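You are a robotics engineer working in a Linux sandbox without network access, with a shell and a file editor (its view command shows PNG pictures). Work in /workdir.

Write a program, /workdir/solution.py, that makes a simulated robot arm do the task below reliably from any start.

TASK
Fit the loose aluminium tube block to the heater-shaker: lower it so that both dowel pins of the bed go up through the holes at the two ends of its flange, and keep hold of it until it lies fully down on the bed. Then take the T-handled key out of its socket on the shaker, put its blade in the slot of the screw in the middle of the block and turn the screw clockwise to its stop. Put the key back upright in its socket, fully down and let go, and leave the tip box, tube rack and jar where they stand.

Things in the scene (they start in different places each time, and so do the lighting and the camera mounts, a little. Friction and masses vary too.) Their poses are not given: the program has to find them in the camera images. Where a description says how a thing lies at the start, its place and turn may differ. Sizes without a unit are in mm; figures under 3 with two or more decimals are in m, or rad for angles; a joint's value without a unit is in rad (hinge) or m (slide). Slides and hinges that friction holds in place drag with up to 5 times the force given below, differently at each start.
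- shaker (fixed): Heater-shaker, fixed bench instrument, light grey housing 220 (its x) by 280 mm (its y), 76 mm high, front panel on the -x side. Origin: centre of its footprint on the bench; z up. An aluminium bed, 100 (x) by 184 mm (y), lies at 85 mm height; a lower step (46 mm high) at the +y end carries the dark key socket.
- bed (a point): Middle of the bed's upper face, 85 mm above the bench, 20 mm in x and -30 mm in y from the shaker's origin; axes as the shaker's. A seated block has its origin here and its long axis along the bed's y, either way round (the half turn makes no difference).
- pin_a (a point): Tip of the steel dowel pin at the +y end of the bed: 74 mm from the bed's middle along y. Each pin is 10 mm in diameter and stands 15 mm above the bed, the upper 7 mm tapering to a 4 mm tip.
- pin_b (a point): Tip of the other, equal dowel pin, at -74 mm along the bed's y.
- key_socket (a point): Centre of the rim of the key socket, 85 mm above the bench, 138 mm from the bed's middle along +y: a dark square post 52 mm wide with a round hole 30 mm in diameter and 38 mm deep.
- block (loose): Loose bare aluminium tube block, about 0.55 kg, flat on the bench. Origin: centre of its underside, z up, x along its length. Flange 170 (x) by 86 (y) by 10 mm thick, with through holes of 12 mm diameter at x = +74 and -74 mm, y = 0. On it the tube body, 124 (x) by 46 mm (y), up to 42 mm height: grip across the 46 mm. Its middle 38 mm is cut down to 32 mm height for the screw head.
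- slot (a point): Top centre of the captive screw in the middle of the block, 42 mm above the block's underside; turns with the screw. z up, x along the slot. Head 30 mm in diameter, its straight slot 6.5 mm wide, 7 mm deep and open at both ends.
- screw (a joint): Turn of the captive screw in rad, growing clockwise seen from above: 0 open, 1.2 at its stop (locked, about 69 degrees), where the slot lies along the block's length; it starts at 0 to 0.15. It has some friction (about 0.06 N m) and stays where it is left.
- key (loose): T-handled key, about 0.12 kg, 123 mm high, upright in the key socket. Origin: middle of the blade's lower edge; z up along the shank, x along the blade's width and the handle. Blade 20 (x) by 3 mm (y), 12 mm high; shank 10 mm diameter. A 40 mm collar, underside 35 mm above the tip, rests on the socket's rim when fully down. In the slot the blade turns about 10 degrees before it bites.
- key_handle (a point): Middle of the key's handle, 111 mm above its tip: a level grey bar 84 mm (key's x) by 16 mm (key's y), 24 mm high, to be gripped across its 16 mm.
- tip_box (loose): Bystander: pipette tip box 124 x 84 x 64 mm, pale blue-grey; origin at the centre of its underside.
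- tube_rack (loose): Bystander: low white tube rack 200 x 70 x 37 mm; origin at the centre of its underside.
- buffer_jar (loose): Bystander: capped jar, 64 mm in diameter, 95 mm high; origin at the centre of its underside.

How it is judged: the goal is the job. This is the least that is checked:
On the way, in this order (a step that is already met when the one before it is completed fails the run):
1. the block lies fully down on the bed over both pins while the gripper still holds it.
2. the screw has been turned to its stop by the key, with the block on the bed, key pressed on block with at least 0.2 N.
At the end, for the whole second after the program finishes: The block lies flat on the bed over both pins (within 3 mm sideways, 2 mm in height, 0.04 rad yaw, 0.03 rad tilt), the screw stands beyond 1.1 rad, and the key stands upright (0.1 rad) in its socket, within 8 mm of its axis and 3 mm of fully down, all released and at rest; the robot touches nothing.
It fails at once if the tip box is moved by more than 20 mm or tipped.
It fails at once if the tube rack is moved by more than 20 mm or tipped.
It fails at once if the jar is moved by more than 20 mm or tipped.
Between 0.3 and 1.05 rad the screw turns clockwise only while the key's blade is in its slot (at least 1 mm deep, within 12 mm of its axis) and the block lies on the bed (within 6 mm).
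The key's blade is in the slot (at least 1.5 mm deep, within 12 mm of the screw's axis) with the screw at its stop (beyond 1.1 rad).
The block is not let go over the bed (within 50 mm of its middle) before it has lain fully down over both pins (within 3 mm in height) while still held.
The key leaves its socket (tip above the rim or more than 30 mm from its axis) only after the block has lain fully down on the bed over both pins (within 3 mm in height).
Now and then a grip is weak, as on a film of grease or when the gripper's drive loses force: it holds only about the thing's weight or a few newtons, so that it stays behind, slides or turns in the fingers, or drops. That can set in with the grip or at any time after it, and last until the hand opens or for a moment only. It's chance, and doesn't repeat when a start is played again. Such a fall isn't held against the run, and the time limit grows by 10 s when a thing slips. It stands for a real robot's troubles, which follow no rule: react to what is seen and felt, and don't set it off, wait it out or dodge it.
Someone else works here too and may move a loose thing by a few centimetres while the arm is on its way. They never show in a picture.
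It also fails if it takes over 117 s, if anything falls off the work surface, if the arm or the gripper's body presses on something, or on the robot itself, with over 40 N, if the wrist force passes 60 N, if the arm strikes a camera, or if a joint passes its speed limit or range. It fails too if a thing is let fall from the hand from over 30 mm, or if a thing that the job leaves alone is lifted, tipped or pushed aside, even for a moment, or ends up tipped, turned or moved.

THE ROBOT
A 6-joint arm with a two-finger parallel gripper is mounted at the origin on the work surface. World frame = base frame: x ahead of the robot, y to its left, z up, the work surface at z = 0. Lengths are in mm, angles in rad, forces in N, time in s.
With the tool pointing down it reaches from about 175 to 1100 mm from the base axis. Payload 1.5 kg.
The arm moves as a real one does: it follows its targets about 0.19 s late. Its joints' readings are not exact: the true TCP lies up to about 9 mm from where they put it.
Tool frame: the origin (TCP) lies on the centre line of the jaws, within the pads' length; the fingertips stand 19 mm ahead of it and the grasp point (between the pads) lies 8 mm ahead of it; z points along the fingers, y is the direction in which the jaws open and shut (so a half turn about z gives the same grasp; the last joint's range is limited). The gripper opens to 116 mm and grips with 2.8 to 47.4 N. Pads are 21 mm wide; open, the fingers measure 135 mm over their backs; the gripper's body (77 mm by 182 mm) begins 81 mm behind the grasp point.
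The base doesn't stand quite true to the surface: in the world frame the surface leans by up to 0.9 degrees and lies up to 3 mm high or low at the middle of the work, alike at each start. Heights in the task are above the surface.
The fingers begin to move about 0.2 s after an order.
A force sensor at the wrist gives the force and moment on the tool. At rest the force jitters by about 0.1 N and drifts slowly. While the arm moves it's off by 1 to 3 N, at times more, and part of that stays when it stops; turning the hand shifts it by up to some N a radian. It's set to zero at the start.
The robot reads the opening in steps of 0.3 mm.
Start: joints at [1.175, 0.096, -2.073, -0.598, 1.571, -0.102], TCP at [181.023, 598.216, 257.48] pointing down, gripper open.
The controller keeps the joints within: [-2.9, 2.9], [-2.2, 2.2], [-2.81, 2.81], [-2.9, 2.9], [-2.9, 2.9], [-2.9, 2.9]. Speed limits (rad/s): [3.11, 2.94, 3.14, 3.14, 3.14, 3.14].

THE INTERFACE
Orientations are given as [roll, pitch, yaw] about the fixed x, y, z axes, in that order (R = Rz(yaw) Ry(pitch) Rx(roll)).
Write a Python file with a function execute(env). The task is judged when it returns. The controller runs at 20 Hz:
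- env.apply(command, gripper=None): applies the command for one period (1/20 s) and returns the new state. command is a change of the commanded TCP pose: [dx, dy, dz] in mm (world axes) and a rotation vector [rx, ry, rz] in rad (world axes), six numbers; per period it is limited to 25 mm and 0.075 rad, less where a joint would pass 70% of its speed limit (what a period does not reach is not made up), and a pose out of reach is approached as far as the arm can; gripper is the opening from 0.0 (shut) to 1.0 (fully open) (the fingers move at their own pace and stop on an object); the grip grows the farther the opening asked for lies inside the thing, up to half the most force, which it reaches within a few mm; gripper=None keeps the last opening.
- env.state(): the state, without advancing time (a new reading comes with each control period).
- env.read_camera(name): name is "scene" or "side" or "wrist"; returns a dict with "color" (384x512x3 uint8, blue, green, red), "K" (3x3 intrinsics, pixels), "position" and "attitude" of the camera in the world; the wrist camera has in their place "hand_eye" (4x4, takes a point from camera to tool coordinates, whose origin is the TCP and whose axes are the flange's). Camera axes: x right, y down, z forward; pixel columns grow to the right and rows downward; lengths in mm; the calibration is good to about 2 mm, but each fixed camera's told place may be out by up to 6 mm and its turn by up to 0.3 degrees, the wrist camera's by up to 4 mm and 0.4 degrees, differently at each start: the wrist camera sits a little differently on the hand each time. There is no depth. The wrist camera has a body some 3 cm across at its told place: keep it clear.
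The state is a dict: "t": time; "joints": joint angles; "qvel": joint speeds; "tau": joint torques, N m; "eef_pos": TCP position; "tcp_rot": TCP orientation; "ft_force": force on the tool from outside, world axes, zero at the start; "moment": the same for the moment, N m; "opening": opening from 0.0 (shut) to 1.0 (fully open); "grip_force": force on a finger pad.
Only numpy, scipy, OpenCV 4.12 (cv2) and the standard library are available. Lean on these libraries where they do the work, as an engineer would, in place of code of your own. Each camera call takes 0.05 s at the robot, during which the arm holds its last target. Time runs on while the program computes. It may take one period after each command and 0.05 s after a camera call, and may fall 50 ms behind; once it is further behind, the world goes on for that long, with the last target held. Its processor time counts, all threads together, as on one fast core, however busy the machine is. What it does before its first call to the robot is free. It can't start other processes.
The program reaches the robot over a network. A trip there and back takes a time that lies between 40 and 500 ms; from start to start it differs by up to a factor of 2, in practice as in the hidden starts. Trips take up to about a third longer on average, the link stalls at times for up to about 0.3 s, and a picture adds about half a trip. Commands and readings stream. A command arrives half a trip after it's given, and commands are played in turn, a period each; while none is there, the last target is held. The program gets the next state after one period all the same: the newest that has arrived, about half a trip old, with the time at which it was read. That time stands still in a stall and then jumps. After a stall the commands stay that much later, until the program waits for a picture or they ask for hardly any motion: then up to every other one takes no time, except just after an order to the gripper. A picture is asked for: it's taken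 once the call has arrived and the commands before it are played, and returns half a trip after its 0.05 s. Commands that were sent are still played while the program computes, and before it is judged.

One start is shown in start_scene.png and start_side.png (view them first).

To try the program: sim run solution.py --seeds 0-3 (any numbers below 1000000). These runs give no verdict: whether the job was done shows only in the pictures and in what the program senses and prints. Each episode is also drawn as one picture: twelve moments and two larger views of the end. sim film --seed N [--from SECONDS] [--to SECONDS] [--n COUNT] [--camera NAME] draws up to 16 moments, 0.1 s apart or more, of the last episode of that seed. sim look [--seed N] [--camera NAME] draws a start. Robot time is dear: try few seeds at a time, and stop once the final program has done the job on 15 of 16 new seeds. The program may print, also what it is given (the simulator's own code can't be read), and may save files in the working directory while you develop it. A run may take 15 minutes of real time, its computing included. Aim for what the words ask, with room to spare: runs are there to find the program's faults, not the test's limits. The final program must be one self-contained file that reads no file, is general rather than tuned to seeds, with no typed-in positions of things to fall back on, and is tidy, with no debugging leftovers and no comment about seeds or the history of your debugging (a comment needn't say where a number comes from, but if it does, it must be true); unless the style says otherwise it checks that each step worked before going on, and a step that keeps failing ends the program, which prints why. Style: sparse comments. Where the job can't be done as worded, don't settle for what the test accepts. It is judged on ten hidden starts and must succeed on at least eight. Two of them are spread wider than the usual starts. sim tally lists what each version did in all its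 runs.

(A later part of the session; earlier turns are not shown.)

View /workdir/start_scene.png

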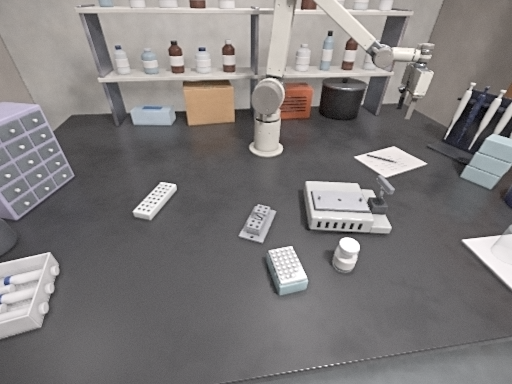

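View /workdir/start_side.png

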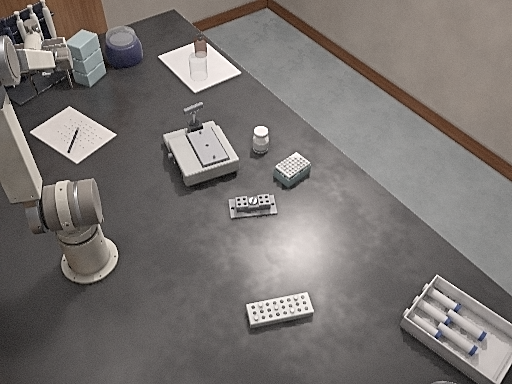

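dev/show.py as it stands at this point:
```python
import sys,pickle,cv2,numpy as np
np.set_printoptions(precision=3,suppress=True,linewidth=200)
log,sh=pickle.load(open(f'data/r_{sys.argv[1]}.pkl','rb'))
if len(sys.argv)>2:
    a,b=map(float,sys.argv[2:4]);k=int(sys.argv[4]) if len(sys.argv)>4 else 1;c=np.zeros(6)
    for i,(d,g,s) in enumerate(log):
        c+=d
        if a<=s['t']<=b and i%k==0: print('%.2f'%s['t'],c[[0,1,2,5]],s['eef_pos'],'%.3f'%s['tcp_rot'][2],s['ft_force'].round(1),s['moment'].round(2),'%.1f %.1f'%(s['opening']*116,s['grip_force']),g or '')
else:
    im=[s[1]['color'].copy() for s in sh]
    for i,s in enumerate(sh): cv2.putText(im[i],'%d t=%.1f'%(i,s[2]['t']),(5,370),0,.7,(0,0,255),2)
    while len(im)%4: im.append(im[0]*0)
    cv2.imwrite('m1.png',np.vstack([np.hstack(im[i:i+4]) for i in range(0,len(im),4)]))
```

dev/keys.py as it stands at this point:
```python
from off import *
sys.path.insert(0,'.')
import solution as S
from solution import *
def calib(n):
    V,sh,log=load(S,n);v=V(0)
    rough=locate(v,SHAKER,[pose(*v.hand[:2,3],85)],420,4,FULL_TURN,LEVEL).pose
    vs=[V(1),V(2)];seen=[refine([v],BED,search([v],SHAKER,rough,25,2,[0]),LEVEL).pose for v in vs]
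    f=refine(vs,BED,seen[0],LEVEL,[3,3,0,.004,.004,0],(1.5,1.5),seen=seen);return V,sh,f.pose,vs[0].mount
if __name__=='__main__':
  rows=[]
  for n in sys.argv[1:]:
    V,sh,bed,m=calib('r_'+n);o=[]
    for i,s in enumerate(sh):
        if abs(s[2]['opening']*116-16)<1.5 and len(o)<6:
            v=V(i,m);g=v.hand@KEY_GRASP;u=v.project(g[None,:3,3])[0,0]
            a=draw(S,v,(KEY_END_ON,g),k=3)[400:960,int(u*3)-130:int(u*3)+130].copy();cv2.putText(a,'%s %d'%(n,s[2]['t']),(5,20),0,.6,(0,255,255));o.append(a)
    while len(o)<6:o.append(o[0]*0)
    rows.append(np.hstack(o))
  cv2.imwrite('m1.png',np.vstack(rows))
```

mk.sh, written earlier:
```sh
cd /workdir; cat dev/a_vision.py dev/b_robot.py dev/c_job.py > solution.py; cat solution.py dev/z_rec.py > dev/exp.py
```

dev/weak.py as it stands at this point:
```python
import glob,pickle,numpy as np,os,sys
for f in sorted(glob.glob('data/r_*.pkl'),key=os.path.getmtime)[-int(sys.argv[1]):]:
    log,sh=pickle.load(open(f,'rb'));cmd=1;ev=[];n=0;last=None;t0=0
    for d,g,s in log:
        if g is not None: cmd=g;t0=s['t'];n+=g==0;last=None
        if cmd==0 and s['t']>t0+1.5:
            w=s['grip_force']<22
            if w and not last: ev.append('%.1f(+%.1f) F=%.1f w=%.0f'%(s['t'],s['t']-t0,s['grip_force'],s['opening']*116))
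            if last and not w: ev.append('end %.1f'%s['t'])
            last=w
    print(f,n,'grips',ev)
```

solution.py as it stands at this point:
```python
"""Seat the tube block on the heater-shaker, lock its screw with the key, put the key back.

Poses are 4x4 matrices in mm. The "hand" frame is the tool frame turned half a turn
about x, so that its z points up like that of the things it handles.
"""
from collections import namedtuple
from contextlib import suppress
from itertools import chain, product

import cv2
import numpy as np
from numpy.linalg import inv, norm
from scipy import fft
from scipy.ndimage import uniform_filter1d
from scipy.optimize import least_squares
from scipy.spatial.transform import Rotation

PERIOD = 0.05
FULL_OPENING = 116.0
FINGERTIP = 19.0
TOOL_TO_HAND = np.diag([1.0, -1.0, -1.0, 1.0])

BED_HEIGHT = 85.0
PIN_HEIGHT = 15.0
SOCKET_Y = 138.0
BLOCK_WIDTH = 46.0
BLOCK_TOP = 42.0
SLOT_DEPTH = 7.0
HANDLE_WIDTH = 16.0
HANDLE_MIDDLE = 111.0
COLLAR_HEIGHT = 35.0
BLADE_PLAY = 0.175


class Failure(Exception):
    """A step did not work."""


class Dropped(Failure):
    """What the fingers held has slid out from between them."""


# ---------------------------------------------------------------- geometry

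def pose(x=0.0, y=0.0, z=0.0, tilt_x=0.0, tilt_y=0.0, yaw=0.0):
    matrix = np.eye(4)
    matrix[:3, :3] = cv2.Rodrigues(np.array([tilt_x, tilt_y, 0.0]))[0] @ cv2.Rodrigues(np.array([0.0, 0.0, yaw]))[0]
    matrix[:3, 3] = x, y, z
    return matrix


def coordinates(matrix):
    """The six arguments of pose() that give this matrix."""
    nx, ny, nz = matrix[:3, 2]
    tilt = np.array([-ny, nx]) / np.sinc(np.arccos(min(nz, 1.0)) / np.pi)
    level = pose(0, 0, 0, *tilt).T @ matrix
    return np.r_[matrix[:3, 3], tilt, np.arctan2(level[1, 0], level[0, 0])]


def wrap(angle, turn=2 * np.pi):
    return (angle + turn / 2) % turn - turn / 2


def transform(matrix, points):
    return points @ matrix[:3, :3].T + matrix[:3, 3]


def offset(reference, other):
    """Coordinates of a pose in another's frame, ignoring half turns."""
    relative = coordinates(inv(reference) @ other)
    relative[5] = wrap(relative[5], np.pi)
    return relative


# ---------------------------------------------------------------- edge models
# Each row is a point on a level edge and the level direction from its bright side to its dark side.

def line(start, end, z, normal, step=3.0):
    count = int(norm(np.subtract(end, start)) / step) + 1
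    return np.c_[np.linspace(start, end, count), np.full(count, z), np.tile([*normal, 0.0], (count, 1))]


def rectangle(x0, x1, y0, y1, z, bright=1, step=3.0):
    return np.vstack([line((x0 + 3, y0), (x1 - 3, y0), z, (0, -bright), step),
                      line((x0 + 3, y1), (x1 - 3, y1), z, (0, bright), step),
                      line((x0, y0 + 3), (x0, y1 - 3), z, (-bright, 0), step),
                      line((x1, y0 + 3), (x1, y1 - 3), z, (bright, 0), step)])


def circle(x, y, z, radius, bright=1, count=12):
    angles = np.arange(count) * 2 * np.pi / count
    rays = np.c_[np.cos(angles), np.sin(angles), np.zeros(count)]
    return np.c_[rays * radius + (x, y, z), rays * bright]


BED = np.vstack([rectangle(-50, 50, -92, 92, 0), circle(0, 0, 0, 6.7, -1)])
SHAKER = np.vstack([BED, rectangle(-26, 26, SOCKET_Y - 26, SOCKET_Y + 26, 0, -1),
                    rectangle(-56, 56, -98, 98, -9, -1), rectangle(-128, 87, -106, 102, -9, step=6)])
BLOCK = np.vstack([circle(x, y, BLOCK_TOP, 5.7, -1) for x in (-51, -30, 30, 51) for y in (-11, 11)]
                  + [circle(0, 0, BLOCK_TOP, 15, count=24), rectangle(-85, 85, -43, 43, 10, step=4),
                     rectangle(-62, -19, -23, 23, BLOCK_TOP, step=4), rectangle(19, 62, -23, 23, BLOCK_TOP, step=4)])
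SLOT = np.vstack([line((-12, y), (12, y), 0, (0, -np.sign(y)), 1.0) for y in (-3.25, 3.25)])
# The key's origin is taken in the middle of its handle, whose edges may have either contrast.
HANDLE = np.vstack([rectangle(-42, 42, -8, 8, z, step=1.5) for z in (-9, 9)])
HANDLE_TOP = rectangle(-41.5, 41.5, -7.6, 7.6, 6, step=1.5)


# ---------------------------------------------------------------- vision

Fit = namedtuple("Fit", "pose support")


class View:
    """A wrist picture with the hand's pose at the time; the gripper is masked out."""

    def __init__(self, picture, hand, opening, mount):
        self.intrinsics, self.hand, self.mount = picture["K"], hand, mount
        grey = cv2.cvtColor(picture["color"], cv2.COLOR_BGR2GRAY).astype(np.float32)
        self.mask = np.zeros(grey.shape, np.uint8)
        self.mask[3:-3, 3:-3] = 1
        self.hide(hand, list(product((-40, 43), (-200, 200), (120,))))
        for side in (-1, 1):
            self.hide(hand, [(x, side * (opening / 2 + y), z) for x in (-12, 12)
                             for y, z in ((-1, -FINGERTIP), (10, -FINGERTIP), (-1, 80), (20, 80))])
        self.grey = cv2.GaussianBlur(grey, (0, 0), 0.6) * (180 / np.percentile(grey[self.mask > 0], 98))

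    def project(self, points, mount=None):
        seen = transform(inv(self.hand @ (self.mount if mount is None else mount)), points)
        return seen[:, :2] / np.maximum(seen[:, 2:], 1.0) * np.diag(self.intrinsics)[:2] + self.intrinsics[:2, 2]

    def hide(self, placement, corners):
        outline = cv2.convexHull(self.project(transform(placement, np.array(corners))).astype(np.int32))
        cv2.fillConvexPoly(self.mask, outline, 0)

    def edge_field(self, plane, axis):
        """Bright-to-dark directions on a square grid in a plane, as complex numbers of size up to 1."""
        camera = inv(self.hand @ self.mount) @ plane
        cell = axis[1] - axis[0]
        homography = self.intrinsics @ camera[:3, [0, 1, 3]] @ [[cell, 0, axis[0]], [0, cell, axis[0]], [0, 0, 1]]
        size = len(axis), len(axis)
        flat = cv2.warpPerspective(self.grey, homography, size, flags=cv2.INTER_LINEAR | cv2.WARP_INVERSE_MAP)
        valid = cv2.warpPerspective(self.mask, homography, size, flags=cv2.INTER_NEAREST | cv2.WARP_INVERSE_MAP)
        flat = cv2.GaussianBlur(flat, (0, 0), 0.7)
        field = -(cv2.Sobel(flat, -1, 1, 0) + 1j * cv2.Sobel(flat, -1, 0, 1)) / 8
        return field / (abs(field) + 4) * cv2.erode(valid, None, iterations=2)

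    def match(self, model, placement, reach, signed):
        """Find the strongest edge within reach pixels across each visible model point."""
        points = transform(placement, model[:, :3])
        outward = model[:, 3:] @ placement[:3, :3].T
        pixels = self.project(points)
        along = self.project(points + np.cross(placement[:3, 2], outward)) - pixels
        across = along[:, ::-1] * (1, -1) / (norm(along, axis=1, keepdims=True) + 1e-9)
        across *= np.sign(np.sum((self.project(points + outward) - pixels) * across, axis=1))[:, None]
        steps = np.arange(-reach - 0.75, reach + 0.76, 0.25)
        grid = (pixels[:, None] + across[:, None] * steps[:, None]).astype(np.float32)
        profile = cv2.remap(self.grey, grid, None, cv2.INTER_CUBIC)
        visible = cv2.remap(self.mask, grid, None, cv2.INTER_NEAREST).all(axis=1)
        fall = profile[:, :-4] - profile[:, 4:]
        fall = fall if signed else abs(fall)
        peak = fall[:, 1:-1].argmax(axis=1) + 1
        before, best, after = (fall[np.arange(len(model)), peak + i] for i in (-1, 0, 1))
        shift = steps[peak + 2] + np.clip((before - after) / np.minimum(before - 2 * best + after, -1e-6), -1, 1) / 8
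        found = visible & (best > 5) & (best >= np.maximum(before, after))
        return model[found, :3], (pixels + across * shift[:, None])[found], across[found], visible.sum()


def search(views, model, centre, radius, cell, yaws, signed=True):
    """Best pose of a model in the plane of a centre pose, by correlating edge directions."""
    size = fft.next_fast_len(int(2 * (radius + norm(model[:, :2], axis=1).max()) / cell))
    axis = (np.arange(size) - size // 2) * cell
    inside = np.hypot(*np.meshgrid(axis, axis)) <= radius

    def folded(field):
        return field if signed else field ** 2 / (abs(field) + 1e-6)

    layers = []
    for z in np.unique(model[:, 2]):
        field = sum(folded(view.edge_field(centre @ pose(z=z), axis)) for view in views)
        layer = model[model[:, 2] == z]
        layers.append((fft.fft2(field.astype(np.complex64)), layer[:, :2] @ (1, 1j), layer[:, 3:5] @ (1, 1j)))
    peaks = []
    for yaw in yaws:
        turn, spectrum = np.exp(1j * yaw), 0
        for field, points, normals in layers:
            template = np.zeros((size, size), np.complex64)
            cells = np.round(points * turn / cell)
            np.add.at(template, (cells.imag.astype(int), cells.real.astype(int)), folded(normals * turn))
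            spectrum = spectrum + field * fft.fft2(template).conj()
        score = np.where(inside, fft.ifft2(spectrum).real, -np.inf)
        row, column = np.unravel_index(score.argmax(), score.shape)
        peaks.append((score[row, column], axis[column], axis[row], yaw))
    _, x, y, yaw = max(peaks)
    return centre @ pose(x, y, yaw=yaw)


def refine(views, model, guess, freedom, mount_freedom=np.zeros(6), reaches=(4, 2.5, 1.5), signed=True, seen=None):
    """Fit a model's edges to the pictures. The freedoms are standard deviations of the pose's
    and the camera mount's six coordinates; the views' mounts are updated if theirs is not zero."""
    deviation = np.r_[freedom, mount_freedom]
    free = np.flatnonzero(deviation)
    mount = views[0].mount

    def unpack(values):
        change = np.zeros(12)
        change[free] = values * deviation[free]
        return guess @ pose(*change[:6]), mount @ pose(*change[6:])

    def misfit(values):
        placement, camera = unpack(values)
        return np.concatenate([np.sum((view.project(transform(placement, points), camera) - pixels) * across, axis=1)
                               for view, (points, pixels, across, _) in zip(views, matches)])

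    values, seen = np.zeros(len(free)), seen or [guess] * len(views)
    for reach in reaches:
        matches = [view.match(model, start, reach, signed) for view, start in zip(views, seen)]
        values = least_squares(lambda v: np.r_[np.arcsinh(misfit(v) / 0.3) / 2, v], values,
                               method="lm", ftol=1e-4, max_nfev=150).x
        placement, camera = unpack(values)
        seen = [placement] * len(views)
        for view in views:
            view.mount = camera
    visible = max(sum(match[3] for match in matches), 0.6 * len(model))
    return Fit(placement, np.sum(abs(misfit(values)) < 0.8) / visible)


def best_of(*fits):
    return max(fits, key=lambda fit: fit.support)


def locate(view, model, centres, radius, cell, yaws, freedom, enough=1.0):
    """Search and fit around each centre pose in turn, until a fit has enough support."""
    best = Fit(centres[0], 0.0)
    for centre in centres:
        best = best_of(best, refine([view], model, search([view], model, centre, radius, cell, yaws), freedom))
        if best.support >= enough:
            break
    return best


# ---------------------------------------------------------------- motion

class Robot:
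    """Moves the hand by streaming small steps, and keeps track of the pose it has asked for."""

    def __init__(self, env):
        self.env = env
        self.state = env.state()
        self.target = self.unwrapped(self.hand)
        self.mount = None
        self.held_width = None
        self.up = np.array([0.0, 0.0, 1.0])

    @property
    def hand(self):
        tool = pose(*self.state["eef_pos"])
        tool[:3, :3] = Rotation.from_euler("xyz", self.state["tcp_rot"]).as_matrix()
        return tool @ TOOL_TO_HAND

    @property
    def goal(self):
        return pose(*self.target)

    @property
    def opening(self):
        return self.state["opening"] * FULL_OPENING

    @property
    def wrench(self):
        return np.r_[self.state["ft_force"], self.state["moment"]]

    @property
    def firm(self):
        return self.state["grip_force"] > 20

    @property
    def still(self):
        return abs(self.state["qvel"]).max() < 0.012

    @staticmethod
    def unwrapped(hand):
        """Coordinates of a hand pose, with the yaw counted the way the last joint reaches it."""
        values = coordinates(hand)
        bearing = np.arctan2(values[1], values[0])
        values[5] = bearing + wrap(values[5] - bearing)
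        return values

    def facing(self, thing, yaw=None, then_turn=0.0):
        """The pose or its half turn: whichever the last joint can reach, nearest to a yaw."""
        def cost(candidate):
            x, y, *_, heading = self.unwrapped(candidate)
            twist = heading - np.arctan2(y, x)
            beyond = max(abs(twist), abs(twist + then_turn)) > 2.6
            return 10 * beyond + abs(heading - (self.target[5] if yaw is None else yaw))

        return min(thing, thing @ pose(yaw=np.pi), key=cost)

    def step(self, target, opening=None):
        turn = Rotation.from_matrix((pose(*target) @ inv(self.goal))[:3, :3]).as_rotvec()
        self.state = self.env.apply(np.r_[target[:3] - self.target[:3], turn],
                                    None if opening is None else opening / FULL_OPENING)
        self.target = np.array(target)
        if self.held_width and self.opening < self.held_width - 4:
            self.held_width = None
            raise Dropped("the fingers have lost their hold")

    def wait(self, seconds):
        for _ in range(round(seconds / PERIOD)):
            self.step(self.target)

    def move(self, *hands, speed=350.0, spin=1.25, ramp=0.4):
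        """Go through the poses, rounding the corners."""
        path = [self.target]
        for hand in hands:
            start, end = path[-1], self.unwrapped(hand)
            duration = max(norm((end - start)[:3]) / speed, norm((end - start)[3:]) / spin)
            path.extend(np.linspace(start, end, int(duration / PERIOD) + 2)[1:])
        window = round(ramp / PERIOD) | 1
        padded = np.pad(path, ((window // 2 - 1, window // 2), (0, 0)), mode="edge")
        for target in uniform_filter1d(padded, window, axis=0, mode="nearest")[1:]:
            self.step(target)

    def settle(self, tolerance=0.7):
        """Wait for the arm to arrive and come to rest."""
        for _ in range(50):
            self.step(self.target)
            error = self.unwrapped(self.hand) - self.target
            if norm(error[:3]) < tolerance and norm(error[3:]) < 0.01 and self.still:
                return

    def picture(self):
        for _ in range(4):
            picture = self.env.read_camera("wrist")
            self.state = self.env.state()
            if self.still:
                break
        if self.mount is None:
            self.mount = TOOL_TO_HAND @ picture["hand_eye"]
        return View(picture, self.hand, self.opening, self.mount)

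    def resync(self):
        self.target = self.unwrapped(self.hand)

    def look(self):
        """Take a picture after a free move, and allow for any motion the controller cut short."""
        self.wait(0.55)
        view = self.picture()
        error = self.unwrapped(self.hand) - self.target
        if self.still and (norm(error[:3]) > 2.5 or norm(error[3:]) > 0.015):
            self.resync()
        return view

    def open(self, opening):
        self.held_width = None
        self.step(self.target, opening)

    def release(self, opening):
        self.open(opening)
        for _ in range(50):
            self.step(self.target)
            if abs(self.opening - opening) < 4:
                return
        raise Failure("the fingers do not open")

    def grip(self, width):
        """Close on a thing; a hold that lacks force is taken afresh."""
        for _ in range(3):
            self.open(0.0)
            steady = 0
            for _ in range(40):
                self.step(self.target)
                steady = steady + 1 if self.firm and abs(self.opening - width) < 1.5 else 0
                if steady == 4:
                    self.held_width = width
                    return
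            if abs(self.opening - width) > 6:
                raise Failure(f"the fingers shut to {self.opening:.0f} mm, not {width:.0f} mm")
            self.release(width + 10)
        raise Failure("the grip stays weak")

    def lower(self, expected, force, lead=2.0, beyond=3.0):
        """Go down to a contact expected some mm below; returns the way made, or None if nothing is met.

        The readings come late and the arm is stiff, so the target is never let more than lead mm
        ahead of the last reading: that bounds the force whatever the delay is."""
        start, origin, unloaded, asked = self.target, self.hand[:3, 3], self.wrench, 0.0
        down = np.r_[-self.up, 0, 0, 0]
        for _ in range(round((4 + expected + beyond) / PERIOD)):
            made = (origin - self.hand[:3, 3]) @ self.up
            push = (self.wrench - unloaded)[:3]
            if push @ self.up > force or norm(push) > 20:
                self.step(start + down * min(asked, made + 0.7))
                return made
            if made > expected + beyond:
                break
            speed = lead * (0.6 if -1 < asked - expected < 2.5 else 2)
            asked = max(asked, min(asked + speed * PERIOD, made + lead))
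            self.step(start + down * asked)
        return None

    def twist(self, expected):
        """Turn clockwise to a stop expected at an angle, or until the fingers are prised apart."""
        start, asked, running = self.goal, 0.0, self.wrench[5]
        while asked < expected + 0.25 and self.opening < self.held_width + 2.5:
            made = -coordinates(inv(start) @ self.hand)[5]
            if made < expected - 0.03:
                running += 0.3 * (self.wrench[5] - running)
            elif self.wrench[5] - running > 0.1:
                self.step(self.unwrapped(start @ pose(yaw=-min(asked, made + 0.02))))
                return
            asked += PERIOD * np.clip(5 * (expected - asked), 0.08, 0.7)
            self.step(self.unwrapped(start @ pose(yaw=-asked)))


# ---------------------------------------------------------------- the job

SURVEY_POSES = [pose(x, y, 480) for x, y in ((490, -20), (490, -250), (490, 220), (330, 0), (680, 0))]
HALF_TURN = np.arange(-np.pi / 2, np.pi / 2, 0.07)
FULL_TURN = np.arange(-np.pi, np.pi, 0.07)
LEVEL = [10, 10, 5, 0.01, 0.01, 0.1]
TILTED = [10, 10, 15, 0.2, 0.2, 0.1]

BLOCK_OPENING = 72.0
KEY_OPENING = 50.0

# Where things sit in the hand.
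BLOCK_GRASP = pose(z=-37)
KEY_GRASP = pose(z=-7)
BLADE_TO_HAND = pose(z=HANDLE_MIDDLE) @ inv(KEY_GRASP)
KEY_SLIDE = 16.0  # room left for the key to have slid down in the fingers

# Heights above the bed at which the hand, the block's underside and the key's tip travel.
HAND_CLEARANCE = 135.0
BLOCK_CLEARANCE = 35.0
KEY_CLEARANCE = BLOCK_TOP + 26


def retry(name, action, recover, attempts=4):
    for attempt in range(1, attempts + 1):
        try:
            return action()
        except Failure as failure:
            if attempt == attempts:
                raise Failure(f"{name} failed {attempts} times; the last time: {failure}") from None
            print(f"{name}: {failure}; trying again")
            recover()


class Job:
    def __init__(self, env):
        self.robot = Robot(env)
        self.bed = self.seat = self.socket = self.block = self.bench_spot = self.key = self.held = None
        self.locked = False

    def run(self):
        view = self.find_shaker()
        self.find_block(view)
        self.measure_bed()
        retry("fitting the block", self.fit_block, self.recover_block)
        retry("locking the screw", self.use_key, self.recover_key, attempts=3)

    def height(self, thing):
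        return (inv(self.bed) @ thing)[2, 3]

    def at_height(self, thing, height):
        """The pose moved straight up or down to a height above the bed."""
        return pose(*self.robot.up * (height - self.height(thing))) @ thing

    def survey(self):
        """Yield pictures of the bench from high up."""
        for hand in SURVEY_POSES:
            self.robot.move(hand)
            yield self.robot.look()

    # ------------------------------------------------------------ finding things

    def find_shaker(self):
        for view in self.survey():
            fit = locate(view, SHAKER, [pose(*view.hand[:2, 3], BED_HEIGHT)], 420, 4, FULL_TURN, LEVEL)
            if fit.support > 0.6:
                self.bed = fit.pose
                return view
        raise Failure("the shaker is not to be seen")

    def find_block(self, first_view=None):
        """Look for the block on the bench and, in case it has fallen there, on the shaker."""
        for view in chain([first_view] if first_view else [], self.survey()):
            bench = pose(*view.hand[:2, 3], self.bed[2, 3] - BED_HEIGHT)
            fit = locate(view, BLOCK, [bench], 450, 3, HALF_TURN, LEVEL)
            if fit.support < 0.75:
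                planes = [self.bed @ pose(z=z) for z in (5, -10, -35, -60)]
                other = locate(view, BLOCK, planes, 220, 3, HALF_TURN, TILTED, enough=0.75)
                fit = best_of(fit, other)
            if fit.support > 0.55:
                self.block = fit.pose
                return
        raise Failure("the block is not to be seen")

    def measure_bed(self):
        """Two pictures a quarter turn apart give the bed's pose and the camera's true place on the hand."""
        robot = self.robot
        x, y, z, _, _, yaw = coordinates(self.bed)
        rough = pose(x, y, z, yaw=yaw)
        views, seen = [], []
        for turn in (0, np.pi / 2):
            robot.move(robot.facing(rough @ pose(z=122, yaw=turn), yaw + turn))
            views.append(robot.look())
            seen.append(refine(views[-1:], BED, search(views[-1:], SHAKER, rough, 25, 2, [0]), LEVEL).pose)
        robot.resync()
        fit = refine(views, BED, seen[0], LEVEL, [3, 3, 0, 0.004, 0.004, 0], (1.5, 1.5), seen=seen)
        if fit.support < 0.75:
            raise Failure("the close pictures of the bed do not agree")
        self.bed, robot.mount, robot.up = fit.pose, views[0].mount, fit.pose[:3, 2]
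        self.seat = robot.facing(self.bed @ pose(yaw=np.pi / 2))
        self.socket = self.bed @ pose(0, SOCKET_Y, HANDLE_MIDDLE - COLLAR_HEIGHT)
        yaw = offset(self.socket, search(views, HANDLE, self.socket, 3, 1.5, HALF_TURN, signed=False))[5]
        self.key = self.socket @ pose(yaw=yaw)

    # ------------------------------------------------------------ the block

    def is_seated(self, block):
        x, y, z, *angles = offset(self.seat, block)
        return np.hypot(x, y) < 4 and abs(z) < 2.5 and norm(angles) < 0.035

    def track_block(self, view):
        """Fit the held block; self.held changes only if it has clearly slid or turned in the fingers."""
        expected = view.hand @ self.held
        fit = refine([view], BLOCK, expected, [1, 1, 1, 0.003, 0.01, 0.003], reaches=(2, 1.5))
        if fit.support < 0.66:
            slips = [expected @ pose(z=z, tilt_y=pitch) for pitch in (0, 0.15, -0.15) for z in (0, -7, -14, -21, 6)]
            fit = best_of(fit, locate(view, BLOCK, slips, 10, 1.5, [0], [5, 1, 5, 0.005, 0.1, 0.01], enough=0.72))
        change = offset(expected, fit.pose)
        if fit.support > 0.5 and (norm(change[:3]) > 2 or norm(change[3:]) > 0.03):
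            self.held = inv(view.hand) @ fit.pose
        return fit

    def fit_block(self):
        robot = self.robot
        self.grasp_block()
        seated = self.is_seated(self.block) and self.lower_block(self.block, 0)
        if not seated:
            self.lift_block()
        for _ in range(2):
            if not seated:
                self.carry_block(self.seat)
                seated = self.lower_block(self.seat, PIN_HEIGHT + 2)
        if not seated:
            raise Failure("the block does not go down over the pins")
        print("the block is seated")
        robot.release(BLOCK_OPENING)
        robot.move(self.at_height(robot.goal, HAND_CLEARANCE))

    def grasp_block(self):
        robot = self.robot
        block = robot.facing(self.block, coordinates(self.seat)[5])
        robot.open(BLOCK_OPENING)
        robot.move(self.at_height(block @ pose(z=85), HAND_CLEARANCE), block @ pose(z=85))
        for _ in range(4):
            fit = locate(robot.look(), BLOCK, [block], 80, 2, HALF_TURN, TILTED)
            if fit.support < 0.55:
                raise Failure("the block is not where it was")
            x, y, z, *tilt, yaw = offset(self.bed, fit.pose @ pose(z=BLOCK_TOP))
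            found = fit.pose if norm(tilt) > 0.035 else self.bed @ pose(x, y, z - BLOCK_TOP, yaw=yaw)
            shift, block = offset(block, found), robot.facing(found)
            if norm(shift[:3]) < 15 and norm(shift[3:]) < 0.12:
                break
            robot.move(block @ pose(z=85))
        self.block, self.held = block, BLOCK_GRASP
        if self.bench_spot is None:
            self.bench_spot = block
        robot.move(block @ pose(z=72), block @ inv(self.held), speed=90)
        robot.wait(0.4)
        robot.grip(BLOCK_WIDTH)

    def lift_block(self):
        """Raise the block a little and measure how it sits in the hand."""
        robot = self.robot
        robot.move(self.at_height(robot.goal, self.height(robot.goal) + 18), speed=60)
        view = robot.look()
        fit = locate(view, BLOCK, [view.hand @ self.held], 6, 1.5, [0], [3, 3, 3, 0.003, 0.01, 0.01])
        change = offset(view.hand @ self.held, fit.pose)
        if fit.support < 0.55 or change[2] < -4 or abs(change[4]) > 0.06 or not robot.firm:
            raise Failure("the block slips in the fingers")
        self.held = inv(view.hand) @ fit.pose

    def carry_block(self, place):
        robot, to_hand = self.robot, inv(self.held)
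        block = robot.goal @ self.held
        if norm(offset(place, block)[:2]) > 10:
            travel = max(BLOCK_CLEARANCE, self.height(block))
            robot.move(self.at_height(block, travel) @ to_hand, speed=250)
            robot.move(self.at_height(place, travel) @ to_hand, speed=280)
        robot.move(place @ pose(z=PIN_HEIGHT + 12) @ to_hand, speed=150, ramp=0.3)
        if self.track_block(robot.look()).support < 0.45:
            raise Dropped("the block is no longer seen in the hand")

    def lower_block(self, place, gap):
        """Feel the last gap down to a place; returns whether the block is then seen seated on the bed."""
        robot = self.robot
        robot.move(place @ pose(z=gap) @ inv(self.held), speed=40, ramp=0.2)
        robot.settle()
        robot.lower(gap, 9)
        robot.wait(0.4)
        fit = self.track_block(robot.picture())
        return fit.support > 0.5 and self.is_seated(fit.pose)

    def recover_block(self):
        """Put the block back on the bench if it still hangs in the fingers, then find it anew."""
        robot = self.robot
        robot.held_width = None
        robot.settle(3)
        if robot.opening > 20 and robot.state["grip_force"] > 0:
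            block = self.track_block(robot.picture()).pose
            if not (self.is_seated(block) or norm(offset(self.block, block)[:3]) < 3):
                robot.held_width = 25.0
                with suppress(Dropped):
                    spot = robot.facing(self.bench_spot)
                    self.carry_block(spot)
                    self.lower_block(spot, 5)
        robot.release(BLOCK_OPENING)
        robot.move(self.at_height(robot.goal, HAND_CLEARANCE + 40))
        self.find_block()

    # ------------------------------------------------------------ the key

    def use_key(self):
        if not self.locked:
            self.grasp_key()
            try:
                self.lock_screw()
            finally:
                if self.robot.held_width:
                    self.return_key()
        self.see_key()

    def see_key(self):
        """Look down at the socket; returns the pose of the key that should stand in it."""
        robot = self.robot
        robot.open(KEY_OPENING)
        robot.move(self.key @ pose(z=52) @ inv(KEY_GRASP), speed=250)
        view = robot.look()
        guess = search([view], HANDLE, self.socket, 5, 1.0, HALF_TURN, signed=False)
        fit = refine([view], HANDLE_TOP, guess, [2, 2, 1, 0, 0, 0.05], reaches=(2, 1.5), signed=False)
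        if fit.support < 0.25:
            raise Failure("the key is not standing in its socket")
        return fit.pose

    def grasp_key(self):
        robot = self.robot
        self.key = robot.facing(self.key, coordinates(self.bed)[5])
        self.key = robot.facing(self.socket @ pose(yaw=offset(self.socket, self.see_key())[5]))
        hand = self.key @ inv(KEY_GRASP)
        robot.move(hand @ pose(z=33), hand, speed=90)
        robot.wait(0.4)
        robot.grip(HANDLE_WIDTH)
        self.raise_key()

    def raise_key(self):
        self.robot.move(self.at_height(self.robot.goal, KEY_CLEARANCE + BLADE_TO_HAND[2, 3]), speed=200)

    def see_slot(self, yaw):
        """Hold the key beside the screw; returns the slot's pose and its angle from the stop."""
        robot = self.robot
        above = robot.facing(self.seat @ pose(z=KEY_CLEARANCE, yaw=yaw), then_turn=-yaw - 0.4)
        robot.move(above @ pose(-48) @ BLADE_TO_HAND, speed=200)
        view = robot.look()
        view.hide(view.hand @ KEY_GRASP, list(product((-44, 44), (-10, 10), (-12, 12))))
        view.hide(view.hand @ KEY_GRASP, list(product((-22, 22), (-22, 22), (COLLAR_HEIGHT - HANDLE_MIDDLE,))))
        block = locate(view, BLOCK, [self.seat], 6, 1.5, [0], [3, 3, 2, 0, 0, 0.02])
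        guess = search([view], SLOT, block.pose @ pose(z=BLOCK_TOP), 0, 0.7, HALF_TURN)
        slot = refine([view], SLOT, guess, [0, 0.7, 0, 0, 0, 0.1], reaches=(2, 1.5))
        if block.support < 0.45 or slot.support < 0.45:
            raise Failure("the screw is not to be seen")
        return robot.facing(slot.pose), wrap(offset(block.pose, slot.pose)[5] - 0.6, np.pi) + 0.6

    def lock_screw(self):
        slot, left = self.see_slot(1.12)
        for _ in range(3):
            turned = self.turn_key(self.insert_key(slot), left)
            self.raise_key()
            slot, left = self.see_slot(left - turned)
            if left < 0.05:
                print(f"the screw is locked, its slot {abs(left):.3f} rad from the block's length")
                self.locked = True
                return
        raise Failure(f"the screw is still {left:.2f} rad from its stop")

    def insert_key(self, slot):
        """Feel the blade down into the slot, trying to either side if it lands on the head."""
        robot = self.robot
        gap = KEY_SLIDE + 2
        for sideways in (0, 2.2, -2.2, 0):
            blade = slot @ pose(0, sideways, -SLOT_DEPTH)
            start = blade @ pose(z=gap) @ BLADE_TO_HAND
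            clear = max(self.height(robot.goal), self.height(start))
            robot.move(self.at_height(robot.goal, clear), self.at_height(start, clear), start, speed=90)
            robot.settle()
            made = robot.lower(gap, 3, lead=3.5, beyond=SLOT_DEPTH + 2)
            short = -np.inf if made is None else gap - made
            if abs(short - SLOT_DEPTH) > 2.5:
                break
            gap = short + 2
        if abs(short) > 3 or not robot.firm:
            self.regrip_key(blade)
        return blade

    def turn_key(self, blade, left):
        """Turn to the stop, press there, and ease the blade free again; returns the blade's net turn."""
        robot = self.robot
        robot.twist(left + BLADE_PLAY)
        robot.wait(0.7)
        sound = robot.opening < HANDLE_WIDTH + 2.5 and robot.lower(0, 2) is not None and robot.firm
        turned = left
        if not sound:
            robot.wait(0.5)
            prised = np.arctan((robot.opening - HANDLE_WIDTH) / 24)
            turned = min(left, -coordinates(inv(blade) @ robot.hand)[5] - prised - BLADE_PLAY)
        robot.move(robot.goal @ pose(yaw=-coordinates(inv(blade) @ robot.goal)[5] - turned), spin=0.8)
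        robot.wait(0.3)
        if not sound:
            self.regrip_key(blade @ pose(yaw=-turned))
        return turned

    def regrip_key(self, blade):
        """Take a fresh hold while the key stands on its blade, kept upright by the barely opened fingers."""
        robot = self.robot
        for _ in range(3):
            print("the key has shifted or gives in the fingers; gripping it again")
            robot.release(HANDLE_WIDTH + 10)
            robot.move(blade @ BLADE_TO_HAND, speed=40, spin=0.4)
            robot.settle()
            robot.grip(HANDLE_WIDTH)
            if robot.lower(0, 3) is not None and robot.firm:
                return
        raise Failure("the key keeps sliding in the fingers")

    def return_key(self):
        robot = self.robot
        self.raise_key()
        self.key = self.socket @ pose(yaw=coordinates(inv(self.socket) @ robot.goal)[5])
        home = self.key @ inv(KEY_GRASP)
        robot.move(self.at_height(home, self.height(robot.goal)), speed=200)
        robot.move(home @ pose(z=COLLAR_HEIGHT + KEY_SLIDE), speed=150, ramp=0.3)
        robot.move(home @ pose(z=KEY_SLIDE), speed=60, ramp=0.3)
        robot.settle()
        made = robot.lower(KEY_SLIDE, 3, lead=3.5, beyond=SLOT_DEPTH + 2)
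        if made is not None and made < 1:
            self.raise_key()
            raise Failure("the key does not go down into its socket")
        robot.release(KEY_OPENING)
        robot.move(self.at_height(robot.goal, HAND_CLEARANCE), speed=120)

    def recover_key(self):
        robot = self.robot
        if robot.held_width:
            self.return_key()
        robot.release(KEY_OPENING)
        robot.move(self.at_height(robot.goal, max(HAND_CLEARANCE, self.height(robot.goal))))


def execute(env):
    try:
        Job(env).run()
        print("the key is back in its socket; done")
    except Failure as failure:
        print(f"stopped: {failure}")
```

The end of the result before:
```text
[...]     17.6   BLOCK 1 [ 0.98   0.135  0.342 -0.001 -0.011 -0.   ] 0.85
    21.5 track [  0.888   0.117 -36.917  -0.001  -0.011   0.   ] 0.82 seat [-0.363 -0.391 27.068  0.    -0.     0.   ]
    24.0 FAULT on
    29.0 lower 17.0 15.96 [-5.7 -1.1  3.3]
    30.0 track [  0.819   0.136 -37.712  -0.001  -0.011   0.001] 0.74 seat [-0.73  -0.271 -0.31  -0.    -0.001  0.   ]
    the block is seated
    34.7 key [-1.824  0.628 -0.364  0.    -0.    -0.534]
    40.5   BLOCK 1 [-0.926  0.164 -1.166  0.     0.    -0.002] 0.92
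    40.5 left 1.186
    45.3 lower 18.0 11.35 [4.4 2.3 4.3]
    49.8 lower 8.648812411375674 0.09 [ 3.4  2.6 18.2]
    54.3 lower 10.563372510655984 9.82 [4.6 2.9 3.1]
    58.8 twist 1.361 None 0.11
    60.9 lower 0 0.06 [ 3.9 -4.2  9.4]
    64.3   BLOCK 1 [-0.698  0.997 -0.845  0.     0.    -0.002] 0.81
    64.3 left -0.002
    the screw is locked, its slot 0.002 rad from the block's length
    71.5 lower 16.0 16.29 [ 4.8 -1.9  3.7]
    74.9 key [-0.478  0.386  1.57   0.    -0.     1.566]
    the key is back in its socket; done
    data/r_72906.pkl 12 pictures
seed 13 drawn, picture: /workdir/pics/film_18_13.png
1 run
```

```bash
cd /workdir; python3 dev/show.py 72906 44.8 52.5 4 | cut -c1-150
```

```text
44.88 [ 401.349 -431.897  -17.684   -1.828] [582.434 166.256 243.606] -0.551 [ 5.   2.9 -1. ] [-0.   -0.01 -0.15] 16.1 23.3 
45.12 [ 401.336 -431.892  -19.056   -1.828] [582.56  166.287 242.162] -0.551 [5.2 2.2 1. ] [-0.04  0.07 -0.15] 16.1 23.3 
45.33 [ 401.491 -431.694  -16.228   -1.828] [583.16  166.341 241.876] -0.551 [4.2 2.3 4.9] [-0.13  0.32 -0.14] 16.1 23.3 
45.53 [ 402.013 -430.865  -15.03    -1.828] [583.9   166.457 242.003] -0.551 [4.  2.  8.7] [-0.08  0.44 -0.14] 15.8 23.5 
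45.73 [ 402.533 -430.035  -14.132   -1.828] [584.684 166.58  241.908] -0.551 [ 2.6  1.7 12.9] [-0.23  0.86 -0.13] 15.8 23.7 
45.95 [ 402.533 -430.035  -14.132   -1.828] [584.831 166.653 241.909] -0.551 [ 3.8  2.7 12.7] [ 0.09  0.47 -0.15] 15.8 23.6 
46.13 [ 402.533 -430.035  -14.132   -1.828] [584.822 166.664 241.9  ] -0.551 [ 3.9  2.7 12.7] [ 0.09  0.48 -0.13] 15.8 23.6 
46.34 [ 402.533 -430.035  -14.132   -1.828] [584.729 166.645 241.871] -0.551 [ 4.2  2.9 14.6] [ 0.15  0.33 -0.15] 15.8 23.6 
46.52 [ 402.533 -430.035  -14.132   -1.828] [584.71  166.63  241.856] -0.551 [ 4.5  3.  15. ] [ 0.17  0.28 -0.14] 15.8 23.6 
46.73 [ 402.533 -430.035  -14.132   -1.828] [584.695 166.632 241.853] -0.551 [ 4.5  2.9 15. ] [ 0.17  0.26 -0.14] 15.8 23.6 
46.95 [ 402.533 -430.035  -14.132   -1.828] [584.692 166.639 241.839] -0.551 [ 4.5  2.9 15.1] [ 0.17  0.26 -0.16] 15.8 23.6 
47.10 [ 402.533 -430.035  -14.132   -1.828] [584.681 166.644 241.83 ] -0.551 [ 4.6  2.9 15. ] [ 0.19  0.27 -0.15] 15.8 23.6 
47.33 [ 402.533 -430.035  -14.132   -1.828] [584.681 166.644 241.821] -0.551 [ 4.4  2.8 15.1] [ 0.16  0.26 -0.15] 15.8 23.6 
47.54 [ 402.533 -430.035  -14.132   -1.828] [584.697 166.64  241.831] -0.551 [ 4.5  2.9 15.2] [ 0.19  0.27 -0.15] 15.8 23.6 
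47.75 [ 402.533 -430.035  -14.132   -1.828] [584.691 166.632 241.816] -0.551 [ 4.4  2.8 15.1] [ 0.18  0.26 -0.13] 15.8 23.6 
47.86 [ 402.533 -430.035  -14.132   -1.828] [584.695 166.643 241.85 ] -0.551 [ 4.5  2.9 15.1] [ 0.19  0.26 -0.13] 15.8 23.6 
48.11 [ 402.533 -430.035  -14.132   -1.828] [584.711 166.654 241.871] -0.551 [ 4.5  2.8 15. ] [ 0.18  0.28 -0.15] 15.8 23.6 
48.27 [ 402.53  -430.034  -14.482   -1.828] [584.688 166.634 241.821] -0.551 [ 4.5  2.9 15.1] [ 0.17  0.26 -0.13] 15.8 23.6 
48.52 [ 402.517 -430.028  -15.882   -1.828] [584.693 166.645 241.847] -0.551 [ 4.5  2.8 15.1] [ 0.17  0.27 -0.14] 15.8 23.6 
48.72 [ 402.504 -430.023  -17.282   -1.828] [584.7   166.641 241.843] -0.551 [ 4.6  2.8 15. ] [ 0.17  0.27 -0.14] 15.8 23.6 
48.90 [ 402.5   -430.022  -17.663   -1.828] [584.712 166.633 241.865] -0.551 [ 4.6  2.8 15.1] [ 0.17  0.28 -0.14] 15.8 23.6 
49.14 [ 402.5   -430.022  -17.663   -1.828] [584.68  166.64  241.838] -0.551 [ 4.4  2.8 15. ] [ 0.18  0.27 -0.14] 15.8 23.6 
49.33 [ 402.5   -430.022  -17.663   -1.828] [584.685 166.638 241.838] -0.551 [ 4.5  2.8 15. ] [ 0.18  0.26 -0.15] 15.8 23.6 
49.53 [ 402.5   -430.022  -17.663   -1.828] [584.699 166.656 241.842] -0.551 [ 4.4  2.7 15.2] [ 0.18  0.26 -0.14] 15.8 23.6 
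49.65 [ 402.5   -430.022  -17.663   -1.828] [584.72  166.652 241.808] -0.551 [ 4.4  2.7 16.8] [ 0.16  0.29 -0.13] 15.8 23.6 
49.94 [ 402.023 -430.869  -14.016   -1.828] [584.913 166.678 241.741] -0.551 [ 3.6  2.6 18.3] [ 0.07  0.54 -0.14] 15.8 23.6 
50.10 [ 401.011 -432.54   -12.812   -1.828] [584.913 166.647 241.752] -0.551 [ 3.4  2.6 18.1] [ 0.05  0.54 -0.14] 15.8 23.6 
50.32 [ 400.249 -433.792  -12.21    -1.828] [584.918 166.666 241.734] -0.551 [ 3.5  2.6 18.2] [ 0.06  0.55 -0.14] 15.8 23.6 
50.53 [ 400.249 -433.792  -12.21    -1.828] [584.887 166.649 241.787] -0.551 [ 3.6  2.7 16.7] [ 0.1   0.49 -0.13] 15.8 23.6 
50.73 [ 400.249 -433.792  -12.21    -1.828] [583.666 166.4   242.125] -0.551 [6.5 3.1 5.7] [ 0.09 -0.37 -0.15] 15.8 23.6 
50.95 [ 400.249 -433.792  -12.21    -1.828] [581.826 164.846 242.409] -0.551 [ 5.2  2.8 -1.1] [-0.02 -0.01 -0.14] 15.8 23.6 
51.12 [ 400.249 -433.792  -12.21    -1.828] [581.717 164.52  244.446] -0.551 [ 5.4  3.1 -1. ] [-0.01 -0.01 -0.15] 15.8 23.6 
51.33 [ 400.243 -433.789  -12.91    -1.828] [581.538 164.455 245.273] -0.551 [ 5.2  2.9 -0.9] [-0.01 -0.02 -0.17] 15.8 23.6 
51.53 [ 400.23  -433.784  -14.31    -1.828] [581.    164.33  244.871] -0.551 [ 4.9  3.1 -1. ] [-0.02  0.01 -0.15] 15.8 23.6 
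51.71 [ 400.217 -433.779  -15.71    -1.828] [580.954 164.318 244.843] -0.551 [ 5.   3.1 -0.8] [-0.01 -0.02 -0.14] 15.8 23.6 
51.93 [ 400.214 -433.778  -15.947   -1.828] [580.941 164.34  244.831] -0.551 [ 4.9  3.  -0.9] [ 0.   -0.01 -0.16] 15.8 23.6 
52.13 [ 400.207 -433.775  -16.711   -1.828] [580.053 164.188 243.826] -0.551 [ 5.2  3.  -1. ] [ 0.01 -0.01 -0.16] 15.8 23.6 
52.32 [ 400.204 -433.774  -17.123   -1.828] [580.735 164.289 243.585] -0.551 [ 5.1  3.1 -0.9] [-0.02 -0.02 -0.15] 15.8 23.6
```

```bash
cd /workdir; python3 - <<'E'
s=open('dev/c_job.py').read()
s=s.replace("            gap = short + 2\n","            gap = short + 6\n")
s=s.replace("        self.measure_bed()\n",'        retry("measuring the bed", self.measure_bed, self.find_shaker, attempts=2)\n')
s=s.replace('''        seated = self.is_seated(self.block) and self.lower_block(self.block, 0)
        if not seated:
            self.lift_block()
        for _ in range(2):
            if not seated:
                self.carry_block(self.seat)
                seated = self.lower_block(self.seat, PIN_HEIGHT + 2)
        if not seated:
            raise Failure("the block does not go down over the pins")
''','''        if not (self.is_seated(self.block) and self.lower_block(self.block, 0)):
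            self.lift_block()
            for _ in range(2):
                self.carry_block(self.seat)
                if self.lower_block(self.seat, PIN_HEIGHT + 2):
                    break
            else:
                raise Failure("the block does not go down over the pins")
''')
s=s.replace('''                robot.held_width = 25.0
''','''                robot.held_width = SCREW_DIAMETER
''').replace("LEVEL = [","# How far a fit may move a thing that lies level, or one that may not.\nLEVEL = [")
open('dev/c_job.py','w').write(s)
s=open('dev/a_vision.py').read()
s=s.replace("SLOT_DEPTH = 7.0","SCREW_DIAMETER = 30.0\nSLOT_DEPTH = 7.0").replace("circle(0, 0, BLOCK_TOP, 15, count=24), rectangle(-85, 85, -43, 43, 10, step=4),","circle(0, 0, BLOCK_TOP, SCREW_DIAMETER / 2, count=24), rectangle(-85, 85, -43, 43, 10, step=4),")
s=s.replace('''and the camera mount's six coordinates; the views' mounts are updated if theirs is not zero."""''','''and the camera mount's six coordinates; a mount with any freedom is updated in the views.
    Seen gives each view its own starting pose. The support is the share of visible points that fit."""''')
open('dev/a_vision.py','w').write(s)
E
sh dev/mk.sh; awk 'length>120{print FILENAME": "FNR}' solution.py
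cat > dev/t12.py <<'E'
from keys import *
import glob,copy
rng=np.random.default_rng(0)
for f in sorted(glob.glob('data/r_*.pkl')):
    V,sh,_=load(S,f[5:-4]);out=[];c=sh[0][1];o=c['color'].copy()
    for gain,sig in ((1,0),(.35,5),(1.6,3)):
        c['color']=np.clip(o*gain+rng.normal(0,sig+1e-6,o.shape),0,255).astype(np.uint8);v=V(0)
        a=locate(v,SHAKER,[pose(*v.hand[:2,3],85)],420,4,FULL_TURN,LEVEL);fl=refine([v],SHAKER,a.pose@pose(yaw=np.pi),LEVEL)
        b=locate(v,BLOCK,[pose(*v.hand[:2,3],0)],450,3,HALF_TURN,LEVEL)
        out.append('%5.2f %.2f/%.2f blk %4d %4d %.2f'%(coordinates(a.pose)[5],a.support,fl.support,*b.pose[:2,3],b.support))
    print(f[5:],' | '.join(out))
E
OMP_NUM_THREADS=1 python3 dev/t12.py
```

```text
r_72229.pkl -0.33 0.79/0.69 blk  530 -283 0.99 | -0.33 0.80/0.73 blk  531 -283 0.99 | -0.33 0.71/0.63 blk  531 -282 0.88
r_72304.pkl  0.20 0.70/0.62 blk  567 -214 0.97 |  0.20 0.73/0.68 blk  567 -214 0.96 |  0.20 0.72/0.58 blk  567 -213 0.82
r_72546.pkl -0.29 0.81/0.70 blk  405 -131 0.89 | -0.29 0.80/0.75 blk  405 -131 0.88 | -0.29 0.78/0.70 blk  406 -130 0.84
r_72906.pkl -0.17 0.80/0.63 blk  552 -129 0.96 | -0.17 0.79/0.68 blk  552 -129 0.95 | -0.17 0.73/0.62 blk  552 -129 0.94
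r_74202.pkl -0.15 0.79/0.66 blk  509 -297 0.93 | -0.15 0.79/0.71 blk  509 -297 0.93 | -0.15 0.73/0.63 blk  509 -295 0.83
r_74820.pkl  0.20 0.86/0.69 blk  426 -226 0.95 |  0.20 0.87/0.73 blk  426 -226 0.94 |  0.20 0.78/0.69 blk  426 -226 0.85
r_77530.pkl -0.22 0.72/0.65 blk  607 -155 0.99 | -0.22 0.73/0.70 blk  607 -155 0.98 | -0.22 0.70/0.61 blk  607 -154 0.85
r_77925.pkl -0.18 0.79/0.68 blk  526 -305 0.84 | -0.19 0.78/0.72 blk  526 -305 0.85 | -0.18 0.69/0.67 blk  526 -305 0.80
r_78479.pkl  0.32 0.81/0.65 blk  564 -276 0.95 |  0.32 0.81/0.68 blk  564 -276 0.94 |  0.32 0.62/0.61 blk  564 -275 0.92
r_78659.pkl  0.06 0.84/0.69 blk  561 -328 0.91 |  0.06 0.84/0.74 blk  561 -329 0.88 |  0.06 0.70/0.68 blk  561 -327 0.77
r_78829.pkl -0.09 0.83/0.69 blk  537 -334 0.92 | -0.09 0.82/0.75 blk  537 -334 0.92 | -0.09 0.82/0.68 blk  537 -333 0.84
r_79278.pkl -0.29 0.81/0.67 blk  568 -130 0.98 | -0.29 0.82/0.71 blk  568 -130 0.98 | -0.29 0.77/0.63 blk  568 -130 0.88
r_79322.pkl -0.24 0.84/0.69 blk  408 -237 0.97 | -0.24 0.82/0.73 blk  408 -237 0.95 | -0.24 0.84/0.69 blk  409 -236 0.84
r_81112.pkl -0.33 0.84/0.68 blk  486  -75 0.95 | -0.34 0.85/0.72 blk  486  -75 0.95 | -0.33 0.75/0.68 blk  486  -74 0.82
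```

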